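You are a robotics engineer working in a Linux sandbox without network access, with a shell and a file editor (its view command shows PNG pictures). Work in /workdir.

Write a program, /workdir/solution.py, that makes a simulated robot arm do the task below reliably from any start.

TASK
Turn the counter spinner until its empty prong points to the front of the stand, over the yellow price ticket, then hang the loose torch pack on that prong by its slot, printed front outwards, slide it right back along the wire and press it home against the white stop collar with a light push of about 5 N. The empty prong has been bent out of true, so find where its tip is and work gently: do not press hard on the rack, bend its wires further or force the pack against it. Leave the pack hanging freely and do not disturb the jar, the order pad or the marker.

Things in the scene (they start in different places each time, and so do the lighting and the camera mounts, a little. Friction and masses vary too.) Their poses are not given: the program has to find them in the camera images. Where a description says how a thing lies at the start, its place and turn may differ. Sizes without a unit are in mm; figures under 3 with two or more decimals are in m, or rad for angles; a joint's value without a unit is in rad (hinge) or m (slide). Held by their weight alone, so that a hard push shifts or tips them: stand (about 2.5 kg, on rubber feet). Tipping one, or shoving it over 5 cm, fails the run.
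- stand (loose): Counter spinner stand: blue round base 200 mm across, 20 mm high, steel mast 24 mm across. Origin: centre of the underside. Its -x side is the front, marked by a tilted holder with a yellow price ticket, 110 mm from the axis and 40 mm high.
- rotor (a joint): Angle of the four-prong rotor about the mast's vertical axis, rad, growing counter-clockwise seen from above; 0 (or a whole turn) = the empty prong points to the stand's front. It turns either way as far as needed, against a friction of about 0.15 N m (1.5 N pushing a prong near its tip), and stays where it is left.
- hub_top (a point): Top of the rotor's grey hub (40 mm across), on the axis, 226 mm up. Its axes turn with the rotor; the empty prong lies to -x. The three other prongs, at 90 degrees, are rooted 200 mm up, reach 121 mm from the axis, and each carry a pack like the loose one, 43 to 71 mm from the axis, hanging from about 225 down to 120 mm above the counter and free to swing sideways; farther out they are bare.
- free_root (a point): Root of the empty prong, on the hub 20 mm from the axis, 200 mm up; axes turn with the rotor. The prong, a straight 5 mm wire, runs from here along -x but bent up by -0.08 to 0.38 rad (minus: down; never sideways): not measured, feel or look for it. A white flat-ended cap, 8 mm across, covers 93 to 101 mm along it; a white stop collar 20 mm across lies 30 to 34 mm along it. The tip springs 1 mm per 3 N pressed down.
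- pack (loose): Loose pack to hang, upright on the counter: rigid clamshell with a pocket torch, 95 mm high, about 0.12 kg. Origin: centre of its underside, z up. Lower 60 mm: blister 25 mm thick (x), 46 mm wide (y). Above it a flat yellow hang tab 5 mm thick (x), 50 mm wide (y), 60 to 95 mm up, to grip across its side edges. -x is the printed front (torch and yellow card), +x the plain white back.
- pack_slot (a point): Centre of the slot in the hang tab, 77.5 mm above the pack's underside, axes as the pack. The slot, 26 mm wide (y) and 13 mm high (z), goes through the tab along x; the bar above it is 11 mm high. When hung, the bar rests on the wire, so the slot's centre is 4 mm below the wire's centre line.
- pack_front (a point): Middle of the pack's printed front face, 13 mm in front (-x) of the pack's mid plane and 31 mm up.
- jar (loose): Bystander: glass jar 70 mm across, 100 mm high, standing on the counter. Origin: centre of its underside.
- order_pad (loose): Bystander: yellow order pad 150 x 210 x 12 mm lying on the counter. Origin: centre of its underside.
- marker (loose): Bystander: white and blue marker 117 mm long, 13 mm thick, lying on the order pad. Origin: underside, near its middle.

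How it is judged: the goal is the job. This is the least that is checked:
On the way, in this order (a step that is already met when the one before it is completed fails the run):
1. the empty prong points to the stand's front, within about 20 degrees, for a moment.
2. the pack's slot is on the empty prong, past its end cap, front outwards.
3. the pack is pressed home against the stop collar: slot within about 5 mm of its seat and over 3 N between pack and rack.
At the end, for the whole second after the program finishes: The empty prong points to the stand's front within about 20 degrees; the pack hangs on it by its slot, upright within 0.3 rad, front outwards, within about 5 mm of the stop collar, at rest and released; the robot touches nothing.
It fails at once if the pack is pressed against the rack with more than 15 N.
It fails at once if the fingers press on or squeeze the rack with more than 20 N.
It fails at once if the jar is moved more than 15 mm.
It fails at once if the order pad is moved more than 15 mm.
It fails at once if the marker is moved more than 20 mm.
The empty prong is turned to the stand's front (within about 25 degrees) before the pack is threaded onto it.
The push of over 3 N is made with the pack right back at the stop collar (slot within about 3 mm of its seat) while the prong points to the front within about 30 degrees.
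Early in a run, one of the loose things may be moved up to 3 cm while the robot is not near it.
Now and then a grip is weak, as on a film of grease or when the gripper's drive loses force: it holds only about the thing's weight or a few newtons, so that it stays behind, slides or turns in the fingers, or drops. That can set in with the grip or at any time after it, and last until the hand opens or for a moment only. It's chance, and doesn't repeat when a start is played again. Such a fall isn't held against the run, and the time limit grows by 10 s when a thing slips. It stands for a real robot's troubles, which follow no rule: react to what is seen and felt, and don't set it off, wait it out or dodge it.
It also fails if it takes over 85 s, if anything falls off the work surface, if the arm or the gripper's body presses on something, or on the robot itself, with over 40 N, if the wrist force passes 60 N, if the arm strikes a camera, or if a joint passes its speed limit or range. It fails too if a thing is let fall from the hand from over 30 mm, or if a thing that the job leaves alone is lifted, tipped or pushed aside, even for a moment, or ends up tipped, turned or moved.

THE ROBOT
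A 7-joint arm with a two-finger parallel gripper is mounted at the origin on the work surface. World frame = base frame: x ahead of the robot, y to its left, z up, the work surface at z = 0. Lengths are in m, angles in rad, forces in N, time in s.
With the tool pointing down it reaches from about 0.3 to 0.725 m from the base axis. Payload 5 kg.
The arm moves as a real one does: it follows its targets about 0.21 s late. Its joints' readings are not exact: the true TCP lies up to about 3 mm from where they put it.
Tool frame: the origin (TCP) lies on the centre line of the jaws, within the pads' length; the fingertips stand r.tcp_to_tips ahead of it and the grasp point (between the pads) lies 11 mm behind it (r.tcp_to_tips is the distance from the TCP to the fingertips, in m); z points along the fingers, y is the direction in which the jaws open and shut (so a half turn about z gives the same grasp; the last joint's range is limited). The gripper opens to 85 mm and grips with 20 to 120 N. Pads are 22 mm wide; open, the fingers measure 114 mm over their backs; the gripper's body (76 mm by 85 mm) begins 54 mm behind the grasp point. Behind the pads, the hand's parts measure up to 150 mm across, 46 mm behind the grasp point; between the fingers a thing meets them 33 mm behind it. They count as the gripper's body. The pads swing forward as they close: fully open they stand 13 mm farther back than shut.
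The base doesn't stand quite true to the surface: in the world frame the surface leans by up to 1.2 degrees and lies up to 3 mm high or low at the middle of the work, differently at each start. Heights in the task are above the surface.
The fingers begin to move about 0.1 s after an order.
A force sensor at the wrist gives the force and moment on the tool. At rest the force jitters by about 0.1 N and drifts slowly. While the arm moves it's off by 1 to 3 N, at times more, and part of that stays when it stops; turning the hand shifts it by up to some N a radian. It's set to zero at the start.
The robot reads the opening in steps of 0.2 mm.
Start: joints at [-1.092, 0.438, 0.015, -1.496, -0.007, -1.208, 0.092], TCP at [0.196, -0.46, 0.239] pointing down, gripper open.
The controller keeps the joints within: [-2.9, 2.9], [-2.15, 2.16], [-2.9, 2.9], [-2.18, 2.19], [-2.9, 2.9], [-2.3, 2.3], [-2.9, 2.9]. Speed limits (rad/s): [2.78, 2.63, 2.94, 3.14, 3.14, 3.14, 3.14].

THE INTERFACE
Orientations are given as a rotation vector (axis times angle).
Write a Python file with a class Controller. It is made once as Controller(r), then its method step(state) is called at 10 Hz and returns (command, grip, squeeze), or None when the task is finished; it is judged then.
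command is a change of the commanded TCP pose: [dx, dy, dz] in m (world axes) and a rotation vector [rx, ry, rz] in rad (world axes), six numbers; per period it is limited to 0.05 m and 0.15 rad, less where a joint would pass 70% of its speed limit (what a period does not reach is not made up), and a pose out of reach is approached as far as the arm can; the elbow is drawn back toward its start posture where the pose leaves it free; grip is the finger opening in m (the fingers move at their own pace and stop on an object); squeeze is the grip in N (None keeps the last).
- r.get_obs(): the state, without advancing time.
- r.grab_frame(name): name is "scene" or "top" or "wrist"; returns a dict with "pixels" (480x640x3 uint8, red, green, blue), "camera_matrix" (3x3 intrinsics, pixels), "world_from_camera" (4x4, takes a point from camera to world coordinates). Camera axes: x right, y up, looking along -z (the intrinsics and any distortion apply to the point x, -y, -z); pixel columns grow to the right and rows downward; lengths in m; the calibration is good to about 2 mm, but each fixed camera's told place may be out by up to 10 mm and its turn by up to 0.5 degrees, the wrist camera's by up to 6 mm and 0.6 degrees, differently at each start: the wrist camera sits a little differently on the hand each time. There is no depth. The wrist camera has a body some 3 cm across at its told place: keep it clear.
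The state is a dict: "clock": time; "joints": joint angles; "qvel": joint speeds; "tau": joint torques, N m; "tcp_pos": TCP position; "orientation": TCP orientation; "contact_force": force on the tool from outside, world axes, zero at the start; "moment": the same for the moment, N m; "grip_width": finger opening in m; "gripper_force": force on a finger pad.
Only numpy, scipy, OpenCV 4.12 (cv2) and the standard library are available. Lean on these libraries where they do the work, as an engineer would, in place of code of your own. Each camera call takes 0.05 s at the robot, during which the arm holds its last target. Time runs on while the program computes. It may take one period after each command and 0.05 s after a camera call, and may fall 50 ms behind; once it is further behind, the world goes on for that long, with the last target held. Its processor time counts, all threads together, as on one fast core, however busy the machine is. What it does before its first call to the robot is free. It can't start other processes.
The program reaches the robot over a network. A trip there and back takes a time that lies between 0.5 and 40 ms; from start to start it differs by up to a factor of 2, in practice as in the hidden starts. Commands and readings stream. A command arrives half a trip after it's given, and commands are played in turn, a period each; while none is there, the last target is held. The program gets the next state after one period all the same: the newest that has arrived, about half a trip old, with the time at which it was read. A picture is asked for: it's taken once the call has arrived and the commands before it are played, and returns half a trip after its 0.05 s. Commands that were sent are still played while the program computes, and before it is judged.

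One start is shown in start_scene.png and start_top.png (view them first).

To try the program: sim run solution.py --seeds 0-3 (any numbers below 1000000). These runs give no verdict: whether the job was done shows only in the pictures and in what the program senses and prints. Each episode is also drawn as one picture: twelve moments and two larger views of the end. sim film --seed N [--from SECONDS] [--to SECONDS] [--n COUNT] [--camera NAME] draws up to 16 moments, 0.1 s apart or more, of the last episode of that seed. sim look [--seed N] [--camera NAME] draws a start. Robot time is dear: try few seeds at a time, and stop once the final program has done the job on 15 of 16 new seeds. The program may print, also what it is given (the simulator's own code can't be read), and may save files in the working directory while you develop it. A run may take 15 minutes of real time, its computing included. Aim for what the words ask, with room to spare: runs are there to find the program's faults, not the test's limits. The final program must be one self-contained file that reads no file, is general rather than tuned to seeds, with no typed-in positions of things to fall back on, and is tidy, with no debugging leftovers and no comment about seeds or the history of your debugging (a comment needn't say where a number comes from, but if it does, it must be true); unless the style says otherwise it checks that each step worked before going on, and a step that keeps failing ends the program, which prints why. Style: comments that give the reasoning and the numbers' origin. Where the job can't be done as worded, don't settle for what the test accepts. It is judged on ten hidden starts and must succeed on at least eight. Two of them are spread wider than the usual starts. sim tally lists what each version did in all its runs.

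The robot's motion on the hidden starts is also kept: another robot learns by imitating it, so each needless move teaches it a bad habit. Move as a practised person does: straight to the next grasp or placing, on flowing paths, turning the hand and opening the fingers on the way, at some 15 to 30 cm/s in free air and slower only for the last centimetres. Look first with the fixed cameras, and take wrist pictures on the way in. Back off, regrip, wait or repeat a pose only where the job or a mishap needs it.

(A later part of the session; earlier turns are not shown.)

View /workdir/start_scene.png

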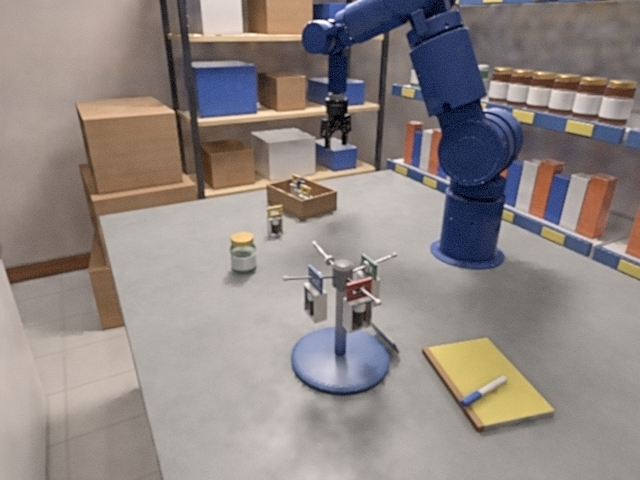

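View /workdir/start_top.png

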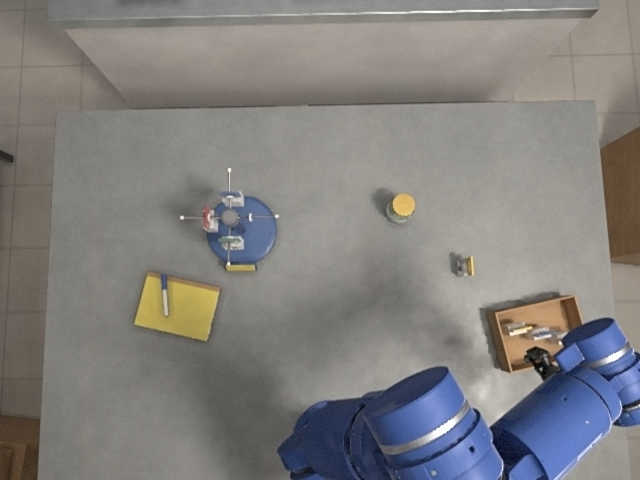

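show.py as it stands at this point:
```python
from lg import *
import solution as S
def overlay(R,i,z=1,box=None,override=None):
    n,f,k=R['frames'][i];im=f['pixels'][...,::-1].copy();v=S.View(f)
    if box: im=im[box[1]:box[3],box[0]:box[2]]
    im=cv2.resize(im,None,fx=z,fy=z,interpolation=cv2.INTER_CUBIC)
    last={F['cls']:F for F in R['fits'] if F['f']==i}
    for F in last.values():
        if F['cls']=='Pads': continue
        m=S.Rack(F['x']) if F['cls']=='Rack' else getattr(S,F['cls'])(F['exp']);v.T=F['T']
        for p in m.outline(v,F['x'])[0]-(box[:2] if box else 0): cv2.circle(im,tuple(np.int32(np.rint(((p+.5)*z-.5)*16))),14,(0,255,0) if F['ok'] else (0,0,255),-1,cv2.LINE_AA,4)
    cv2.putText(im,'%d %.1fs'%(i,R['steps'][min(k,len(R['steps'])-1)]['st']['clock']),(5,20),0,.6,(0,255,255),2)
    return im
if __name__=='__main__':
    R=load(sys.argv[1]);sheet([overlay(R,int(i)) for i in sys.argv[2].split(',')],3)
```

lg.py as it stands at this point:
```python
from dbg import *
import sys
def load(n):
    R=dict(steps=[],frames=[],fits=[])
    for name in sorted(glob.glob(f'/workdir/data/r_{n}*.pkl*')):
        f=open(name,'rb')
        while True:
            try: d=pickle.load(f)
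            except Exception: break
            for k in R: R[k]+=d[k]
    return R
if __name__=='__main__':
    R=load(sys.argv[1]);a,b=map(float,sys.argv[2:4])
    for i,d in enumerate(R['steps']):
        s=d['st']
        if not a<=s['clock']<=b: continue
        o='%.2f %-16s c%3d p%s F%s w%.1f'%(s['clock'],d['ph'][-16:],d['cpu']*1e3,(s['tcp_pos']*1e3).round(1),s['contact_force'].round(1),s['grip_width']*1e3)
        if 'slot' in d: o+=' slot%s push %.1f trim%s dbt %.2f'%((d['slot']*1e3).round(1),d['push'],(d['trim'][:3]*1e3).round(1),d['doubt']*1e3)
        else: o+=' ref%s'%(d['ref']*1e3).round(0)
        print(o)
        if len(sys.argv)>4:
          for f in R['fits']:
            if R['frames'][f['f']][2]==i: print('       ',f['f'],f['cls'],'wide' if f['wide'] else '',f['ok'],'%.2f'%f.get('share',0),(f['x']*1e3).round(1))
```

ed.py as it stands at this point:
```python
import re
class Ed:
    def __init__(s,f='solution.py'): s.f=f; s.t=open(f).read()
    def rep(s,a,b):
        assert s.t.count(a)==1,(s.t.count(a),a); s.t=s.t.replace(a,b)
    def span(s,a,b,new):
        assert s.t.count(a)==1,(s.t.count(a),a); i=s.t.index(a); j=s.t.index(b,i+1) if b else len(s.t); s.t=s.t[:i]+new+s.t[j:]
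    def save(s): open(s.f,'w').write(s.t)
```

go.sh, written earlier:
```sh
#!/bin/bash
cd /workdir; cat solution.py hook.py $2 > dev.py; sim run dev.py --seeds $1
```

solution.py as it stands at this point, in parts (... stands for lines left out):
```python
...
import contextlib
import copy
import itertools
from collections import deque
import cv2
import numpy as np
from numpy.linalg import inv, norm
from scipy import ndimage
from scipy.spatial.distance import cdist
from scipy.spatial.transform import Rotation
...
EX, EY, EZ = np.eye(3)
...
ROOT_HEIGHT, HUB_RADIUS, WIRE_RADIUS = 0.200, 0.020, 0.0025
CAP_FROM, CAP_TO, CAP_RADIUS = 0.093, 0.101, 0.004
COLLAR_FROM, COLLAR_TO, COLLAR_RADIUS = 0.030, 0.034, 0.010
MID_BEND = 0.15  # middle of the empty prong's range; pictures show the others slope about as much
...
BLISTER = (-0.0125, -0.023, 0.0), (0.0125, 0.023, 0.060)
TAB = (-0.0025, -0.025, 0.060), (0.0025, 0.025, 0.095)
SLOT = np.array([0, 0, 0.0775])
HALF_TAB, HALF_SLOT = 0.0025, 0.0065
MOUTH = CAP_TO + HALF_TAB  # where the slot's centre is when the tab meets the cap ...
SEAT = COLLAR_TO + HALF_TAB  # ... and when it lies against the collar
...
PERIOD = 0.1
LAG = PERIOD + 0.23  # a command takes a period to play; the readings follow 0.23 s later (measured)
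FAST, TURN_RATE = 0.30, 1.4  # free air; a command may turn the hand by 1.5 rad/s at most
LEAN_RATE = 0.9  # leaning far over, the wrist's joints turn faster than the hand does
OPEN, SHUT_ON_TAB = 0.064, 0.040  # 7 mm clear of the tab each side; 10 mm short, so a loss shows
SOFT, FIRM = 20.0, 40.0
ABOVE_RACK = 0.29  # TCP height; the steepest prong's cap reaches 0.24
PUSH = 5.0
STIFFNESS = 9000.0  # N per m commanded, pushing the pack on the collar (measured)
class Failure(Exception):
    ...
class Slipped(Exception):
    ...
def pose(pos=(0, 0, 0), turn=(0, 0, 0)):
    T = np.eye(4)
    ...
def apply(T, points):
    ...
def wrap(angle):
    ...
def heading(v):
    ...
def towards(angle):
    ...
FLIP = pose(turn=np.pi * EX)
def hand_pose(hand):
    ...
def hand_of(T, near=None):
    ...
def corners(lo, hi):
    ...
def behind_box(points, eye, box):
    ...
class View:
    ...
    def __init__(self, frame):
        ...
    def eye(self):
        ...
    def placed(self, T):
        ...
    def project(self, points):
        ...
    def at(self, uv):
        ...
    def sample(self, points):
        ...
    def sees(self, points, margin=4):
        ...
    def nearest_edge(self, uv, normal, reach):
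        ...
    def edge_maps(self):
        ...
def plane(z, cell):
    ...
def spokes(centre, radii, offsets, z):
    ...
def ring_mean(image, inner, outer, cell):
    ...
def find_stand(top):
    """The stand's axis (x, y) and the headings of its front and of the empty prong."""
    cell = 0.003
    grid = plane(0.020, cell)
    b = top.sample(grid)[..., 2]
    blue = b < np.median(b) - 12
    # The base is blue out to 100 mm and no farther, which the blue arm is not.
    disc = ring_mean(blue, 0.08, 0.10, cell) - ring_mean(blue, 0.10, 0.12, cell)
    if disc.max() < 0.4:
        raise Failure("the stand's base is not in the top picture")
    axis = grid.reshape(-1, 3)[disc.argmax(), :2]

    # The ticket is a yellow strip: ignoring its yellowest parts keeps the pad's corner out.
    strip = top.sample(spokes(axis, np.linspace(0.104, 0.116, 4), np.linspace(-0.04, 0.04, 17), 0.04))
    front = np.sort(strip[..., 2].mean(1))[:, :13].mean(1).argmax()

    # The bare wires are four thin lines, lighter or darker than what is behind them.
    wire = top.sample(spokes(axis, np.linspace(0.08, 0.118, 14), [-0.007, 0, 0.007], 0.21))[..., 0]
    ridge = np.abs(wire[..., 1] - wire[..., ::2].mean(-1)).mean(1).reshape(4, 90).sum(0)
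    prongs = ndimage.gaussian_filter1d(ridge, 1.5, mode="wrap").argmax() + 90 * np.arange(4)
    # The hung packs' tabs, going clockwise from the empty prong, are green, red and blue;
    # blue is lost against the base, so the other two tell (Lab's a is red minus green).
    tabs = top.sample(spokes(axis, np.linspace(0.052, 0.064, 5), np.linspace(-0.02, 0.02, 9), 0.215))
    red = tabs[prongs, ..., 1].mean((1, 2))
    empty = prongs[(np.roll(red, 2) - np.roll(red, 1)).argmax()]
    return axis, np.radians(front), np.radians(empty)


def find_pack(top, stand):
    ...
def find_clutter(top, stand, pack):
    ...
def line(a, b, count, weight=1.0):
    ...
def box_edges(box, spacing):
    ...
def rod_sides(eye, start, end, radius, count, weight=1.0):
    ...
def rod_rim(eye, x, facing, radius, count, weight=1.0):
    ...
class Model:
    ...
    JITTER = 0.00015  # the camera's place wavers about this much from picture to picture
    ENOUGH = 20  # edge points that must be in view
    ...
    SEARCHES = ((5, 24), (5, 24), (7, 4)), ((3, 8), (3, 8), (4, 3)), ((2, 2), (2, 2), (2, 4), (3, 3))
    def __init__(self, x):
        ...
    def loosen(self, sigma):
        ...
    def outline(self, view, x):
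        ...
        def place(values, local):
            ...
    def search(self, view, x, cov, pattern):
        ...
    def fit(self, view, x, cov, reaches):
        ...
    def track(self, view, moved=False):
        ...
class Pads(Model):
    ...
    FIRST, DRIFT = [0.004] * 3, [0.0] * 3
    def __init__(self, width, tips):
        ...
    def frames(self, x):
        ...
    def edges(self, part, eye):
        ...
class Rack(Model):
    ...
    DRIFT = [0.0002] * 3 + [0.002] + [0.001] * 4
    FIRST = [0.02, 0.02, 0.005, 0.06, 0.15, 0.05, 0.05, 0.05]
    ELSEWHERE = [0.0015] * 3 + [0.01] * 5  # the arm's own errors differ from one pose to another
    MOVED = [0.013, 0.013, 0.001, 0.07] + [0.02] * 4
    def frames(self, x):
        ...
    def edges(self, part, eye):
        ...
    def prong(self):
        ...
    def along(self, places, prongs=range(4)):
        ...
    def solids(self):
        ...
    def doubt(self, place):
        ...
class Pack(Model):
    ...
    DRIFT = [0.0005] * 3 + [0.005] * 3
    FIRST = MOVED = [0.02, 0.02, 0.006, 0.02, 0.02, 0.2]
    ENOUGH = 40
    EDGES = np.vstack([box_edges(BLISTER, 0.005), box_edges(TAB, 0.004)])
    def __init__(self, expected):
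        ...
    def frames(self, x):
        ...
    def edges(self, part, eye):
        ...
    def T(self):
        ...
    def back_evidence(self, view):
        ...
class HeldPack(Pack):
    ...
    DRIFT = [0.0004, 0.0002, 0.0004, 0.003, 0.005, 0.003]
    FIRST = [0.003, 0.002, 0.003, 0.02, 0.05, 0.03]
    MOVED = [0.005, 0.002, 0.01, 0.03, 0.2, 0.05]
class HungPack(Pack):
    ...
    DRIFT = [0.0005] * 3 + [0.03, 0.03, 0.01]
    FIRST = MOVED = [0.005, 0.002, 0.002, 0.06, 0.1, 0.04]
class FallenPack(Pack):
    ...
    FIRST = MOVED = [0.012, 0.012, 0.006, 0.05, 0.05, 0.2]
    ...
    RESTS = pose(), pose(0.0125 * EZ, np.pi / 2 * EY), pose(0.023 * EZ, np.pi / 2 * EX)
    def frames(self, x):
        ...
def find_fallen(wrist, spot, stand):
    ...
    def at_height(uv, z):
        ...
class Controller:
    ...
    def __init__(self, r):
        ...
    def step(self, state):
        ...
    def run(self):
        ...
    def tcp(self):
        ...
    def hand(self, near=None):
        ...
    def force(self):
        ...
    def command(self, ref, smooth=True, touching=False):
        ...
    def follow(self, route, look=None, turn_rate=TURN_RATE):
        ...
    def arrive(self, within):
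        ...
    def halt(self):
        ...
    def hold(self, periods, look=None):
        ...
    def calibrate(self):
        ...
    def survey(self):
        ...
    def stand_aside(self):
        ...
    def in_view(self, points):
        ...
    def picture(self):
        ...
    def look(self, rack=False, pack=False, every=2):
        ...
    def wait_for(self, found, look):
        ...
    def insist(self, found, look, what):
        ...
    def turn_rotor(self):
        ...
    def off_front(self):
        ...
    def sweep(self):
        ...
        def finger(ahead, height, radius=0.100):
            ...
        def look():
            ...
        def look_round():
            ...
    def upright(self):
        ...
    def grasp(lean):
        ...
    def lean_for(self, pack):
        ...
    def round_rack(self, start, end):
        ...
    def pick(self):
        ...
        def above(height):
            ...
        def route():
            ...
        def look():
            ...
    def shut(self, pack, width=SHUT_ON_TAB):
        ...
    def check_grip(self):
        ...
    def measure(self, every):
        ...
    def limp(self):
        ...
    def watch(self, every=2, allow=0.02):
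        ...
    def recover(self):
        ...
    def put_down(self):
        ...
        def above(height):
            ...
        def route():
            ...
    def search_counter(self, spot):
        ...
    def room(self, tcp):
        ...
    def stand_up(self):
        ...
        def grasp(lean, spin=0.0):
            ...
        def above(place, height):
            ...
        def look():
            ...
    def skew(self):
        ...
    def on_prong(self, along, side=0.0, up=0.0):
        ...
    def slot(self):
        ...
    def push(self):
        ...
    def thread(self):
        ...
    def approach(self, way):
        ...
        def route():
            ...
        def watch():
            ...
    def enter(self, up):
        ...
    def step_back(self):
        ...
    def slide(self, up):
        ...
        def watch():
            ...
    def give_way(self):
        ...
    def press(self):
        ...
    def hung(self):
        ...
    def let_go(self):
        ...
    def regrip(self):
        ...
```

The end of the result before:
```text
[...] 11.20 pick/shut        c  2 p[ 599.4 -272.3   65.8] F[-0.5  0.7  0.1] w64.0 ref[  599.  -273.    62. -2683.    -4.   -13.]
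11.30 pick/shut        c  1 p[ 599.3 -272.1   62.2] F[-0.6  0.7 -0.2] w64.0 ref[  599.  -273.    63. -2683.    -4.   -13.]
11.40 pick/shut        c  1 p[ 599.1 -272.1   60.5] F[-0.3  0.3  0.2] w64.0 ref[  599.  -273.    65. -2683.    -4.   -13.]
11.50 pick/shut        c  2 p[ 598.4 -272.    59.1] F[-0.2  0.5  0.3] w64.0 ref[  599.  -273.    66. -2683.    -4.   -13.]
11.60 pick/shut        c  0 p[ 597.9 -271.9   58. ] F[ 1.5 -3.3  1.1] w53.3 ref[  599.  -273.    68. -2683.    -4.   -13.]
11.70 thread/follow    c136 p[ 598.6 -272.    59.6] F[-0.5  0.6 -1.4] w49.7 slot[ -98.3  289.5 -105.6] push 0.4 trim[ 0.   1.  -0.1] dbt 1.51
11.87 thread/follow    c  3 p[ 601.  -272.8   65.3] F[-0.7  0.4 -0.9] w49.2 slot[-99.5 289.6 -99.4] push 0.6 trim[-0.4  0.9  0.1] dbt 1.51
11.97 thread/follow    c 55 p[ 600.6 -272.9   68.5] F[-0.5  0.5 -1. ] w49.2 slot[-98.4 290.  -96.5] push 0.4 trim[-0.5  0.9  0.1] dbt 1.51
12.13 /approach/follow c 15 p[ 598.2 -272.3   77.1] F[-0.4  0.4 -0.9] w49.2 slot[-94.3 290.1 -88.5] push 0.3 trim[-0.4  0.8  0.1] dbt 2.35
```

```bash
cd /workdir && ./go.sh 104-109 | grep -v "drawn\|printed"
```

```text
seed 104: ran (27.52 s, 0.56 s of it while the program computed)
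  peaks (forces smoothed over 0.04 s; joint_speed as a share of its limit): {'wrist_N': 7.6, 'joint_speed': 0.56}
    655_202
    The pack hangs against the collar.
      sweep@0.0 pick@7.8 thread@15.6 approach@16.0 enter@20.1 slide@21.5 press@23.1 let_go@24.8 end@26.2
    bend 0.276 rotor err -1.0 back 1.64 end slot [-1.  -0.1 -3.2] tilt 0.09 Fmax {'sweep': 5.1, 'thread/f': 1.7, 'enter': 1.4, 'slide': 1.5, 'let_go': 8.0} gf [45. 45.] mouth [[0.1, -0.0], [0.2, -0.3], [0.2, -0.3]] seat [[37.6, -0.1, -1.8]] maxpush 7.9
seed 105: ran (23.98 s, 0.79 s of it while the program computed)
  peaks (forces smoothed over 0.04 s; joint_speed as a share of its limit): {'wrist_N': 6.57, 'joint_speed': 0.39}
    610_184
    The pack hangs against the collar.
      sweep@0.0 pick@7.4 thread@12.3 approach@12.8 enter@16.7 slide@17.9 press@19.5 let_go@21.2 end@22.7
    bend 0.028 rotor err 0.7 back -1.50 end slot [-0.2 -0.1 -3.5] tilt 0.03 Fmax {'sweep': 4.1, 'thread/f': 2.4, 'enter': 1.5, 'slide': 1.6, 'let_go': 6.3} gf [45. 45.] mouth [[-0.0, -0.0], [-0.4, -0.2]] seat [[36.8, 0.0, -2.5]] maxpush 5.9
seed 106: ran (22.23 s, 0.32 s of it while the program computed)
  peaks (forces smoothed over 0.04 s; joint_speed as a share of its limit): {'wrist_N': 6.22, 'joint_speed': 0.49}
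    514_007
    The pack hangs against the collar.
      sweep@0.0 pick@5.5 thread@10.7 approach@11.1 enter@15.2 slide@16.6 press@18.2 let_go@19.5 end@20.9
    bend -0.023 rotor err -0.3 back 1.55 end slot [-0.3 -0.8 -3.7] tilt 0.04 Fmax {'sweep': 4.1, 'thread/f': 1.9, 'enter': 1.4, 'slide': 1.4, 'let_go': 7.1} gf [45. 45.] mouth [[0.3, 0.0], [0.1, -0.1], [0.1, 0.1]] seat [[37.4, 0.1, -2.6]] maxpush 6.6
seed 107: ran (26.71 s, 0.93 s of it while the program computed)
  peaks (forces smoothed over 0.04 s; joint_speed as a share of its limit): {'wrist_N': 8.74, 'joint_speed': 0.31}
    100_248
    The empty prong is not at the front yet: looking again.
    The pack hangs against the collar.
      sweep@0.0 stand_aside@3.3 sweep@4.2 pick@11.5 thread@15.3 approach@15.8 enter@18.9 slide@20.3 press@21.8 let_go@23.9 end@25.4
    bend -0.043 rotor err -0.2 back 1.28 end slot [ 0.4 -0.1 -4.6] tilt 0.02 Fmax {'sweep': 4.6, 'thread/f': 1.5, 'enter': 1.8, 'slide': 1.6, 'let_go': 4.9} gf [45. 45.] mouth [[-0.2, -0.1], [-0.2, -0.2], [-0.1, -0.0]] seat [[36.6, 0.3, -2.4]] maxpush 5.4
seed 108: ran (21.67 s, 0.29 s of it while the program computed)
  peaks (forces smoothed over 0.04 s; joint_speed as a share of its limit): {'wrist_N': 12.64, 'joint_speed': 0.39}
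    529_196
    The pack hangs against the collar.
      sweep@0.0 pick@6.9 thread@10.6 approach@11.2 enter@14.6 slide@15.9 press@17.5 let_go@18.9 end@20.4
    bend -0.059 rotor err -1.3 back -1.65 end slot [ 0.1 -0.5 -3.4] tilt 0.04 Fmax {'sweep': 4.2, 'thread/f': 9.7, 'enter': 1.8, 'slide': 1.7, 'let_go': 6.0} gf [42. 42.] mouth [[0.7, -0.0], [0.6, -0.1], [0.7, 0.0]] seat [[37.2, -0.1, -2.4]] maxpush 5.9
seed 109: ran (25.58 s, 0.41 s of it while the program computed)
  peaks (forces smoothed over 0.04 s; joint_speed as a share of its limit): {'wrist_N': 7.17, 'joint_speed': 0.48}
    100_320
    The empty prong is not at the front yet: looking again.
    The pack hangs against the collar.
      sweep@0.0 stand_aside@2.8 sweep@3.6 pick@10.9 thread@14.2 approach@14.6 enter@18.1 slide@19.5 press@21.0 let_go@22.8 end@24.3
    bend 0.005 rotor err 0.6 back -2.37 end slot [-0.1  0.2 -3.9] tilt 0.01 Fmax {'sweep': 4.1, 'thread/f': 1.8, 'enter': 1.7, 'slide': 1.6, 'let_go': 7.5} gf [45. 45.] mouth [[0.1, 0.0], [-0.3, -0.2]] seat [[36.5, 0.0, -2.9]] maxpush 7.4
6 run
```

```bash
cd /workdir && export OPENBLAS_NUM_THREADS=1; cat > t10.py <<'E'
from show import *
ims=[]
for n in ('100_248','100_320'):
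    R=load(n);T=[f for k,f,_ in R['frames'] if k=='top']
    for f in T:
        top=S.View(f);cell=.003;grid=S.plane(.02,cell);b=top.sample(grid)[...,2];blue=b<np.median(b)-12
        disc=S.ring_mean(blue,.08,.1,cell)-S.ring_mean(blue,.1,.12,cell)
        print(np.median(b),disc.max(),disc[60:].max(),grid.reshape(-1,3)[disc.argmax()])
        ims+=[f['pixels'][...,::-1],cv2.cvtColor(cv2.resize(blue[::-1,::-1].astype(np.uint8)*255,(640,480)),cv2.COLOR_GRAY2BGR)]
sheet([cv2.resize(i,None,fx=.7,fy=.7) for i in ims],4)
E
python3 t10.py; python3 lg.py 655_202 7.7 15.7 f| cut -c1-150
```

View /workdir/pics/a.png

```text
-0.2109375 0.47729638 0.42268288 [ 0.1   -0.248  0.02 ]
-0.20748901 0.43054453 0.43054453 [ 0.598 -0.014  0.02 ]
2.3309479 0.6608946 0.66061735 [ 0.1  -0.32  0.02]
2.320572 0.65485764 0.65485764 [0.64  0.094 0.02 ]
7.83 pick/follow      c  2 p[675.5 294.5 279.7] F[-0.1  1.4  0.4] w0.0 ref[ 664.  259.  314.  299. -204.   -0.]
7.92 pick/follow      c 58 p[674.5 292.9 291.8] F[0.2 0.1 0.5] w0.0 ref[ 655.  231.  310.  299. -193.   -0.]
        15 Rack  True 0.76 [ 671.3  197.5  197.8 2945.2  259.   178.8  134.   149.2]
8.09 pick/follow      c  2 p[672.6 285.8 305.6] F[-0.4  0.5  0.7] w22.1 ref[ 646.  203.  306.  299. -181.   -0.]
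8.19 pick/follow      c495 p[671.9 279.1 312.1] F[1.1 0.2 1.6] w37.0 ref[ 636.  175.  301.  299. -170.   -0.]
        16 Rack  False 0.48 [ 671.3  197.5  197.8 2945.2  259.   178.8  134.   149.2]
        16 Rack wide True 0.65 [ 671.   196.7  196.6 2961.7  258.9  178.7   94.7  143.5]
8.55 pick/follow      c  3 p[660.1 245.9 313.8] F[0.4 0.4 0.9] w64.0 ref[ 627.  146.  297.  299. -158.   -0.]
8.65 pick/follow      c 80 p[656.  240.6 308.2] F[0.2 2.2 0.4] w64.0 ref[ 618.  118.  293.  299. -147.   -0.]
        17 Rack  True 0.73 [ 671.1  197.3  196.9 2954.7  257.6  178.7   87.4  176.2]
8.82 pick/follow      c  2 p[644.8 205.4 303. ] F[-0.1 -0.2  0.2] w64.0 ref[ 609.   90.  289.  299. -135.   -1.]
8.92 pick/follow      c 63 p[639.9 185.9 302.5] F[0.4 0.7 0.3] w64.0 ref[ 600.   61.  285.  299. -124.   -1.]
        18 Rack  True 0.69 [ 671.2  197.4  197.1 2954.3  260.6  237.7   84.9  180.4]
9.07 pick/follow      c  3 p[628.2 150.4 297. ] F[ 0.5 -0.8 -0.3] w64.0 ref[ 591.   33.  281.  299. -113.   -1.]
9.18 pick/follow      c 64 p[622.1 130.1 294.5] F[0.4 0.3 0.3] w64.0 ref[ 582.    5.  276.  299. -101.   -1.]
        19 Rack  True 0.76 [ 671.3  197.5  197.2 2953.2  263.8  236.2   83.8  181.3]
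9.34 pick/follow      c  3 p[609.8  92.2 288.8] F[-0.2  0.3  0.7] w64.0 ref[570. -20. 265. 299. -90.  -1.]
9.44 pick/follow      c 61 p[604.   72.9 286.3] F[0.1 1.3 0.5] w64.0 ref[558. -45. 254. 299. -78.  -1.]
        20 Rack  True 0.71 [ 671.3  197.5  197.3 2953.7  264.6  234.3   83.   181. ]
9.61 pick/follow      c  1 p[591.4  36.2 279.3] F[-0.7 -0.1 -0. ] w64.0 ref[546. -70. 242. 299. -67.  -1.]
9.71 pick/follow      c  2 p[585.   17.5 275.1] F[0.3 0.6 0.5] w64.0 ref[535. -96. 231. 299. -55.  -1.]
9.81 pick/follow      c  3 p[576.5  -3.9 268. ] F[0.7 0.9 0.3] w64.0 ref[ 523. -121.  220.  299.  -44.   -1.]
9.91 pick/follow      c  3 p[566.  -28.7 258.8] F[-0.  -0.3  0.1] w64.0 ref[ 511. -146.  208.  299.  -32.   -1.]
10.01 pick/follow      c 43 p[554.8 -54.3 248.5] F[-0.4 -0.2 -0.3] w64.0 ref[ 500. -171.  197.  299.  -21.   -1.]
10.17 pick/follow      c  2 p[537.5 -91.8 234.2] F[-0.3  0.4  0.2] w64.0 ref[ 488. -196.  186.  299.   -9.   -1.]
10.27 pick/follow      c 67 p[ 529.8 -110.4  228.2] F[0.4 0.7 1.4] w64.0 ref[ 476. -221.  174.  299.    2.   -1.]
        22 Pack  False 0.71 [-18.3  17.7  -4.9   1.4  -4.6 -27. ]
10.43 pick/follow      c  4 p[ 514.3 -143.9  214.9] F[ 0.1 -0.1 -0.2] w64.0 ref[ 473. -227.  172.  299.    5.   -1.]
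10.53 st/wait_for/hold c 36 p[ 506.6 -161.5  206.8] F[0.2 0.7 0.8] w64.0 ref[ 473. -227.  172.  299.    5.   -1.]
        23 Pack  True 0.88 [-17.8  16.9  -4.3  -0.3 -10.3 -32.9]
10.70 pick/follow      c  2 p[ 492.3 -190.9  192.6] F[-0.1 -0.3  0. ] w64.0 ref[ 473. -227.  172.  159.    5.   -1.]
10.80 pick/follow      c 54 p[ 486.  -203.7  185.5] F[-0.2  0.1 -0.2] w64.0 ref[ 474. -227.  172.   19.    6.   -1.]
        24 Pack  True 0.89 [-17.8  16.6  -4.1  -0.8 -10.5 -34.8]
10.97 pick/follow      c  3 p[ 477.3 -219.6  175.6] F[ 0.2 -0.2  0. ] w64.0 ref[ 474. -227.  172. -121.    7.   -1.]
11.07 pick/follow      c 50 p[ 473.9 -224.6  172.7] F[-0.1  0.7 -0.3] w64.0 ref[ 474. -227.  172. -261.    8.   -0.]
        25 Pack  True 0.92 [-17.8  16.8  -4.5  -1.5 -12.3 -34.4]
11.22 pick/follow      c  2 p[ 468.4 -228.9  169.8] F[-0.2  0.2 -0.1] w64.0 ref[ 474. -226.  172. -401.   10.    0.]
11.32 pick/follow      c 70 p[ 468.8 -229.8  169.7] F[-0.3 -0.2 -0.1] w64.0 ref[ 474. -226.  172. -261.    9.    0.]
        26 Pack  True 0.93 [-17.8  17.2  -4.6  -3.9 -12.1 -34.8]
11.49 pick/follow      c  3 p[ 470.9 -230.9  170. ] F[ 0.   0.2 -0.1] w64.0 ref[ 474. -226.  172. -121.    7.   -0.]
11.59 pick/follow      c 70 p[ 471.5 -231.2  169.8] F[-0.2  0.4 -0.1] w64.0 ref[ 474. -226.  172.   19.    6.   -0.]
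        27 Pack  True 0.80 [-17.9  17.5  -4.8  -4.4 -13.3 -32.8]
11.76 pick/follow      c  3 p[ 471.4 -230.1  170. ] F[-0.3  0.6 -0.1] w64.0 ref[ 474. -226.  172.  159.    5.   -1.]
11.86 pick/follow      c  3 p[ 471.  -229.6  170.3] F[-0.9 -0.1 -0.1] w64.0 ref[ 474. -227.  172.  299.    4.   -1.]
11.96 pick/follow      c  3 p[ 473.  -228.2  169.6] F[-0.9  1.  -0.1] w64.0 ref[ 473. -227.  172.  439.    3.   -1.]
12.06 pick/follow      c  4 p[ 475.1 -226.3  169.1] F[-0.7  0.5 -0.3] w64.0 ref[ 473. -227.  172.  579.    2.   -1.]
12.16 pick/follow      c 66 p[ 474.4 -224.6  168.9] F[-0.2  0.6 -0.5] w64.0 ref[ 473. -227.  172.  719.    1.   -1.]
        28 Pack  True 0.92 [-17.8  17.2  -4.8  -4.8 -12.4 -33.7]
12.32 pick/follow      c  3 p[ 472.8 -223.9  169.7] F[ 0.   0.4 -0.2] w64.0 ref[ 473. -227.  172.  859.   -0.   -2.]
12.42 pick/follow      c  5 p[ 472.8 -224.6  169.9] F[-0.   0.4  0.7] w64.0 ref[ 473. -227.  172.  999.   -1.   -2.]
12.52 pick/follow      c  2 p[ 472.4 -224.7  169.8] F[-0.4  0.4 -0.1] w64.0 ref[ 473. -227.  172. 1139.   -3.   -2.]
12.62 pick/follow      c  3 p[ 472.5 -224.5  169.7] F[-0.1 -0.1  0.5] w64.0 ref[ 473. -227.  172. 1279.   -4.   -3.]
12.72 pick/follow      c 52 p[ 472.6 -224.4  169.8] F[-0.3  0.6 -0.5] w64.0 ref[ 473. -226.  172. 1419.   -4.   -3.]
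        29 Pack  True 0.86 [-17.5  16.8  -5.4  -7.6  -9.6 -27.2]
12.88 pick/follow      c  2 p[ 472.8 -224.3  170. ] F[-0.6  0.2 -0.3] w64.0 ref[ 473. -226.  172. 1559.   -5.   -4.]
12.98 pick/follow      c  3 p[ 472.6 -224.8  170.1] F[-0.1  0.  -0.3] w64.0 ref[ 473. -226.  172. 1699.   -6.   -4.]
13.08 pick/follow      c  2 p[ 472.4 -225.   169.9] F[-0.2 -0.1  0.6] w64.0 ref[ 473. -226.  171. 1839.   -6.   -5.]
13.18 pick/follow      c  1 p[ 472.6 -224.7  169.9] F[-0.5  0.   0.2] w64.0 ref[ 473. -226.  171. 1979.   -7.   -5.]
13.28 pick/follow      c 42 p[ 472.7 -224.6  169.9] F[-0.1  0.7  0. ] w64.0 ref[ 473. -226.  171. 2119.   -9.   -7.]
        30 Pack  True 0.82 [-16.6  16.7  -5.3 -10.  -13.4 -30.1]
13.45 pick/follow      c  2 p[ 473.1 -224.6  170. ] F[-0.5  0.2 -0. ] w64.0 ref[ 473. -226.  171. 2259.  -11.   -8.]
13.55 pick/follow      c  3 p[ 473.2 -224.9  170. ] F[-0.5  0.2 -0.2] w64.0 ref[ 473. -225.  171. 2399.  -13.   -9.]
13.65 pick/follow      c  5 p[ 473.5 -225.1  169.9] F[-0.1  0.7  0.6] w64.0 ref[ 473. -225.  171. 2446.  -14.  -10.]
13.75 pick/follow      c  7 p[ 474.3 -224.8  169.8] F[-0.6 -0.1  0. ] w64.0 ref[ 473. -225.  149. 2446.  -14.  -10.]
13.85 pick/follow      c 57 p[ 475.1 -224.7  169.7] F[-0.9  0.2  0.5] w64.0 ref[ 473. -225.  129. 2446.  -14.  -11.]
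        31 Pack  True 0.86 [-16.   16.8  -5.3 -13.4 -15.  -30.8]
14.02 pick/follow      c  5 p[ 473.9 -224.5  168.1] F[-0.2 -0.3  0.1] w64.0 ref[ 472. -225.  109. 2445.  -15.  -12.]
14.12 pick/follow      c 53 p[ 474.1 -225.   166.2] F[-0.6  0.4  1.2] w64.0 ref[ 472. -225.   91. 2446.  -17.  -14.]
        32 Pack  True 0.89 [-15.8  17.   -5.2 -14.  -16.8 -30.3]
14.28 pick/follow      c  3 p[ 475.9 -224.3  152.8] F[-0.1  0.5  0.9] w64.0 ref[ 472. -225.   81. 2446.  -17.  -14.]
14.38 pick/follow      c 38 p[ 475.7 -224.5  139.6] F[-0.5  0.1  0.3] w64.0 ref[ 472. -225.   71. 2445.  -18.  -14.]
        33 Pack  True 0.92 [-15.7  17.3  -5.  -15.1 -18.8 -30.5]
14.54 pick/follow      c  2 p[ 473.1 -224.5  114.7] F[-0.7 -0.3 -0.4] w64.0 ref[ 472. -225.   61. 2445.  -19.  -15.]
14.64 pick/follow      c 37 p[ 473.7 -224.3  103.5] F[-0.7  0.5  0.9] w64.0 ref[ 472. -225.   60. 2446.  -20.  -14.]
        34 Pack  True 0.89 [-15.7  17.6  -4.7 -14.6 -19.4 -30.2]
14.81 pick/arrive      c  3 p[ 473.  -224.    85.7] F[-0.6  0.4 -0.3] w64.0 ref[ 472. -225.   60. 2446.  -20.  -14.]
14.91 pick/arrive      c  1 p[ 472.9 -224.1   78.2] F[-0.4  0.2 -0.1] w64.0 ref[ 472. -225.   60. 2446.  -20.  -14.]
15.01 pick/arrive      c  1 p[ 473.2 -224.5   72.2] F[-0.8  0.6 -0.1] w64.0 ref[ 472. -225.   60. 2446.  -20.  -14.]
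15.11 pick/shut        c  1 p[ 472.8 -225.2   67.2] F[-0.4 -0.2 -0.3] w64.0 ref[ 472. -225.   61. 2446.  -20.  -14.]
15.21 pick/shut        c  1 p[ 471.9 -225.8   64. ] F[-0.3 -0.1 -0.1] w64.0 ref[ 472. -225.   63. 2446.  -20.  -14.]
15.31 pick/shut        c  1 p[ 470.7 -224.8   62.7] F[-0.5 -0.1 -0.1] w64.0 ref[ 472. -225.   64. 2446.  -20.  -14.]
15.41 pick/shut        c  1 p[ 469.9 -224.    62.6] F[-0.4  0.1 -0.1] w64.0 ref[ 472. -225.   66. 2446.  -20.  -14.]
15.51 pick/shut        c  1 p[ 470.3 -223.8   63. ] F[-0.4 -0.  -0.4] w52.1 ref[ 472. -225.   67. 2446.  -20.  -14.]
15.61 thread/follow    c 89 p[ 472.5 -224.5   64.3] F[-0.6  0.2 -0.8] w49.5 slot[  58.9  453.  -144.1] push 0.4 trim[0.5 0.6 1.5] dbt 0.70
        35 HeldPack wide True 0.92 [-2.3 -1.2  0.9 -6.1  0.7  5.7]
```

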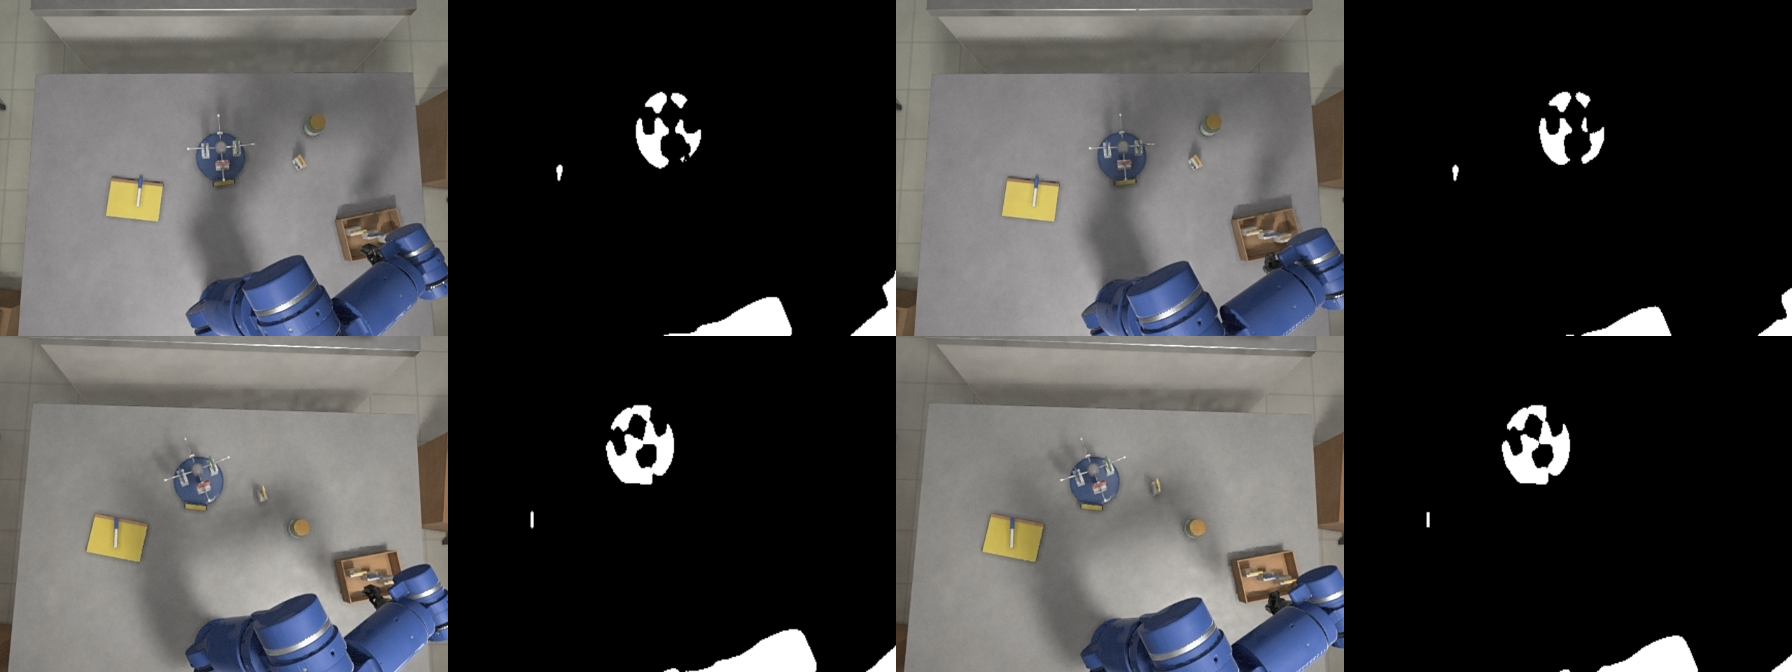

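```bash
cd /workdir && export OPENBLAS_NUM_THREADS=1; cat > t11.py <<'E'
from show import *
import os
tops=[(str(i),d['top'],None) for i,d in enumerate(D)]
for p in sorted(glob.glob('data/r_*.pkl')):
    R=load(p[7:-4]);tops.append((p[7:-4],[f for k,f,_ in R['frames'] if k=='top'][0],None))
old=pickle.load(open('data/tops.pk','rb')) if os.path.exists('data/tops.pk') else []
tops=list({t[0]:t for t in old+tops}.values());pickle.dump(tops,open('data/tops.pk','wb'))
for n,f,_ in tops:
    top=S.View(f);cell=.003;grid=S.plane(.02,cell);b=top.sample(grid)[...,2];o=''
    for thr in (12,8,6):
        blue=b<np.median(b)-thr
        disc=(S.ring_mean(blue,.08,.1,cell)-S.ring_mean(blue,.1,.12,cell))*(grid[...,0]>.3)
        p=grid.reshape(-1,3)[disc.argmax()];far=np.linalg.norm(grid-p,axis=2)>.12
        o+=' | %.2f %.2f %s'%(disc.max(),disc[far].max(),(p[:2]*1e3).round())
    # margins of the pack and prong choices
    axis=p[:2];cell=.002;g=S.plane(.085,cell);ab=top.sample(g)[...,1:];ab=ab-np.median(ab[::4,::4],(0,1))
    y,c=cv2.GaussianBlur(ab[...,1],(0,0),2),np.linalg.norm(ab,axis=2)>8
    alone=(S.ring_mean(c,.032,.05,cell)<.2)&(S.ring_mean(c,0,.03,cell)<.5);sc=y*(alone&(np.linalg.norm(g[...,:2]-axis,axis=2)>.15))
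    q=g.reshape(-1,3)[sc.argmax()];o+=' pack %.1f %.1f'%(sc.max(),sc[np.linalg.norm(g-q,axis=2)>.05].max())
    wire=top.sample(S.spokes(axis,np.linspace(.08,.118,14),[-.007,0,.007],.21))[...,0]
    ridge=S.ndimage.gaussian_filter1d(np.abs(wire[...,1]-wire[...,::2].mean(-1)).mean(1).reshape(4,90).sum(0),1.5,mode='wrap');k=ridge.argmax()
    pr=k+90*np.arange(4);red=top.sample(S.spokes(axis,np.linspace(.052,.064,5),np.linspace(-.02,.02,9),.215))[pr,...,1].mean((1,2))
    o+=' ridge %.0f %.0f'%(ridge[k],np.roll(ridge,-k)[14:-14].max())+' empty %s'%np.sort(np.roll(red,2)-np.roll(red,1))[:1:-1].round(1)
    print(n.ljust(8),o)
E
python3 t11.py
```

```text
0         | 0.75 0.11 [670. 181.] | 0.77 0.11 [670. 181.] | 0.73 0.11 [670. 178.] pack 17.0 1.4 ridge 28 4 empty [13.5  0.9]
1         | 0.78 0.13 [475.  16.] | 0.86 0.11 [478.  16.] | 0.82 0.11 [478.  16.] pack 17.3 1.4 ridge 26 4 empty [14.2  1.1]
2         | 0.66 0.15 [610.  43.] | 0.70 0.15 [607.  40.] | 0.68 0.13 [607.  40.] pack 19.0 1.9 ridge 39 3 empty [13.2  1.9]
3         | 0.77 0.09 [616. 130.] | 0.78 0.08 [616. 127.] | 0.75 0.08 [619. 127.] pack 22.0 1.8 ridge 39 5 empty [16.  -2.1]
4         | 0.70 0.13 [463. 196.] | 0.81 0.12 [463. 196.] | 0.78 0.12 [463. 193.] pack 18.4 1.6 ridge 54 7 empty [12.9  1.1]
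5         | 0.68 0.13 [514. 121.] | 0.87 0.12 [511. 121.] | 0.88 0.11 [514. 121.] pack 20.3 0.8 ridge 35 6 empty [15.5 -0.7]
6         | 0.68 0.17 [580. 154.] | 0.73 0.15 [577. 154.] | 0.69 0.15 [577. 151.] pack 14.6 1.7 ridge 36 3 empty [14.7  0.8]
7         | 0.62 0.13 [559. 109.] | 0.73 0.12 [553. 109.] | 0.72 0.12 [556. 109.] pack 9.4 1.5 ridge 25 6 empty [14.5  0.7]
8         | 0.63 0.15 [556. 187.] | 0.78 0.13 [553. 187.] | 0.79 0.12 [553. 184.] pack 17.8 2.7 ridge 35 5 empty [14.7  1. ]
9         | 0.76 0.10 [586. 157.] | 0.80 0.08 [586. 157.] | 0.78 0.08 [586. 157.] pack 11.6 2.2 ridge 31 3 empty [16.  -0.7]
10        | 0.69 0.12 [625.  -2.] | 0.78 0.12 [622.  -2.] | 0.79 0.11 [625.  -2.] pack 25.1 1.6 ridge 23 4 empty [13.4 -0.6]
11        | 0.73 0.12 [457. 100.] | 0.82 0.10 [457. 100.] | 0.79 0.11 [457.  97.] pack 23.0 1.8 ridge 16 6 empty [9.8 2.4]
100_248   | 0.42 0.13 [589.   4.] | 0.68 0.13 [589.  10.] | 0.75 0.12 [586.  10.] pack 21.8 1.6 ridge 37 3 empty [12.2 -0.1]
100_320   | 0.66 0.13 [640.  91.] | 0.78 0.12 [637.  91.] | 0.81 0.10 [640.  91.] pack 17.5 1.7 ridge 29 5 empty [16.1 -0.4]
448_121   | 0.80 0.12 [448. 121.] | 0.80 0.11 [448. 124.] | 0.78 0.11 [448. 121.] pack 17.5 1.8 ridge 29 8 empty [19.1  0.5]
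514_007   | 0.56 0.15 [514.   7.] | 0.72 0.13 [511.   7.] | 0.73 0.11 [511.   7.] pack 23.1 1.1 ridge 33 4 empty [14.1  1.4]
529_196   | 0.67 0.14 [529. 196.] | 0.72 0.13 [529. 193.] | 0.70 0.13 [532. 193.] pack 15.6 1.2 ridge 53 4 empty [15.8  1.1]
577_241   | 0.78 0.13 [577. 241.] | 0.82 0.11 [580. 241.] | 0.79 0.11 [580. 238.] pack 13.7 1.3 ridge 28 4 empty [17.3 -1.3]
607_007   | 0.63 0.14 [607.   7.] | 0.71 0.11 [604.   7.] | 0.69 0.10 [604.   7.] pack 14.1 2.3 ridge 23 4 empty [18.4  1.5]
610_184   | 0.71 0.12 [610. 184.] | 0.79 0.11 [610. 181.] | 0.76 0.11 [610. 181.] pack 17.7 1.6 ridge 38 3 empty [13.5 -0.6]
634_067   | 0.71 0.12 [634.  67.] | 0.74 0.12 [634.  67.] | 0.70 0.11 [637.  67.] pack 21.6 1.4 ridge 40 8 empty [13.7 -0.7]
655_202   | 0.64 0.14 [655. 202.] | 0.73 0.14 [655. 199.] | 0.73 0.13 [655. 196.] pack 18.1 1.9 ridge 23 5 empty [16.5  0.1]
```

```bash
cd /workdir && export OPENBLAS_NUM_THREADS=1; python3 - <<'E'
from ed import Ed
e=Ed()
e.span("    blue = b < np.median(b) - 12","    axis = grid.reshape",'''    blue = b < np.median(b) - 7
    # The base is blue out to 100 mm and no farther; it scores about 0.75. The arm is blue too,
    # but at its start it is all nearer to its own base than it could reach.
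    disc = (ring_mean(blue, 0.08, 0.10, cell) - ring_mean(blue, 0.10, 0.12, cell)) * (grid[..., 0] > 0.3)
    if disc.max() < 0.3:
        raise Failure("the stand's base is not in the top picture")
''')
e.save()
from lg import *
import solution as S
from scipy.optimize import least_squares
P=[];Z=[];Q=[]
for p in sorted(glob.glob('data/r_*.pkl')):
    R=load(p[7:-4]);st=[d['st'] for d in R['steps']]
    P+=[s['tcp_pos'] for s in st];Z+=[S.pose(turn=s['orientation'])[:3,2] for s in st];Q+=[s['joints'] for s in st]
    d=min(R['steps'],key=lambda d:d['st']['joints'][3]);d2=max(R['steps'],key=lambda d:d['st']['joints'][3])
    print(p[7:-4],d['ph'][-18:],d['st']['joints'][3].round(2),d['st']['tcp_pos'].round(3),'|',d2['ph'][-18:],d2['st']['joints'][3].round(2),d2['st']['tcp_pos'].round(3), 'front %.2f'%S.wrap(R['steps'][-1]['front']-np.pi))
P,Z,Q=map(np.array,(P,Z,Q))
f=lambda x:np.linalg.norm(P-x[0]*Z-[0,0,x[1]],axis=1)-np.sqrt(x[2]+x[3]*np.cos(Q[:,3]-x[4]))
r=least_squares(f,[.38,.35,.3,.28,0]);x=r.x;print(x,np.std(r.fun))
m=np.sqrt(x[2]+x[3]*np.cos(-2.18-x[4]));M=np.sqrt(x[2]+x[3])
for z in(.02,.06,.19,.21,.25,.29,.33):h=z+x[0]-x[1];print(z,np.sqrt(max(m*m-h*h,0)),np.sqrt(M*M-h*h))
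E
```

```text
100_248 ad/approach/follow -1.88 [ 0.431 -0.041  0.182] | rotor/sweep/follow -0.8 [ 0.662 -0.049  0.296] front 0.15
100_320 weep/wait_for/hold -1.73 [ 0.19  -0.338  0.29 ] | rotor/sweep/follow -0.8 [0.662 0.167 0.319] front -0.08
448_121 ad/approach/follow -2.17 [0.284 0.062 0.179] | pick/follow -1.45 [ 0.398 -0.306  0.17 ] front 0.18
514_007 ad/approach/follow -2.0 [0.343 0.001 0.186] | ad/approach/follow -1.2 [ 0.545 -0.314  0.184] front -0.02
529_196 ad/approach/follow -2.04 [0.328 0.129 0.195] | pick/follow -1.14 [0.498 0.278 0.312] front -0.05
577_241 rotor/sweep/follow -1.83 [ 0.352 -0.157  0.276] | rotor/sweep/follow -0.97 [0.549 0.307 0.312] front -0.09
607_007 ad/approach/follow -1.78 [ 0.433 -0.006  0.225] | pick/follow -0.83 [ 0.601 -0.276  0.173] front -0.24
610_184 rotor/sweep/follow -1.69 [ 0.364 -0.234  0.274] | ad/approach/follow -0.68 [ 0.658 -0.268  0.158] front 0.02
634_067 rotor/sweep/follow -1.62 [ 0.347 -0.301  0.272] | pick/follow -0.97 [0.592 0.14  0.311] front 0.02
655_202 pick/shut -1.7 [ 0.471 -0.225  0.063] |  -0.64 [0.618 0.208 0.254] front -0.17
[ 0.4009  0.3952  0.2885  0.3147 -0.0221] 0.012260705508766373
0.02 0.3368786403785956 0.7762510577993368
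0.06 0.3314099072175252 0.7738934119070835
0.19 0.2754174621231751 0.751620426035395
0.21 0.2600527495945186 0.7461272806719558
0.25 0.22084551349363407 0.7333834107896939
0.29 0.16345656636814707 0.7181897628622415
0.33 0.038253854021026094 0.7003869243059296
```

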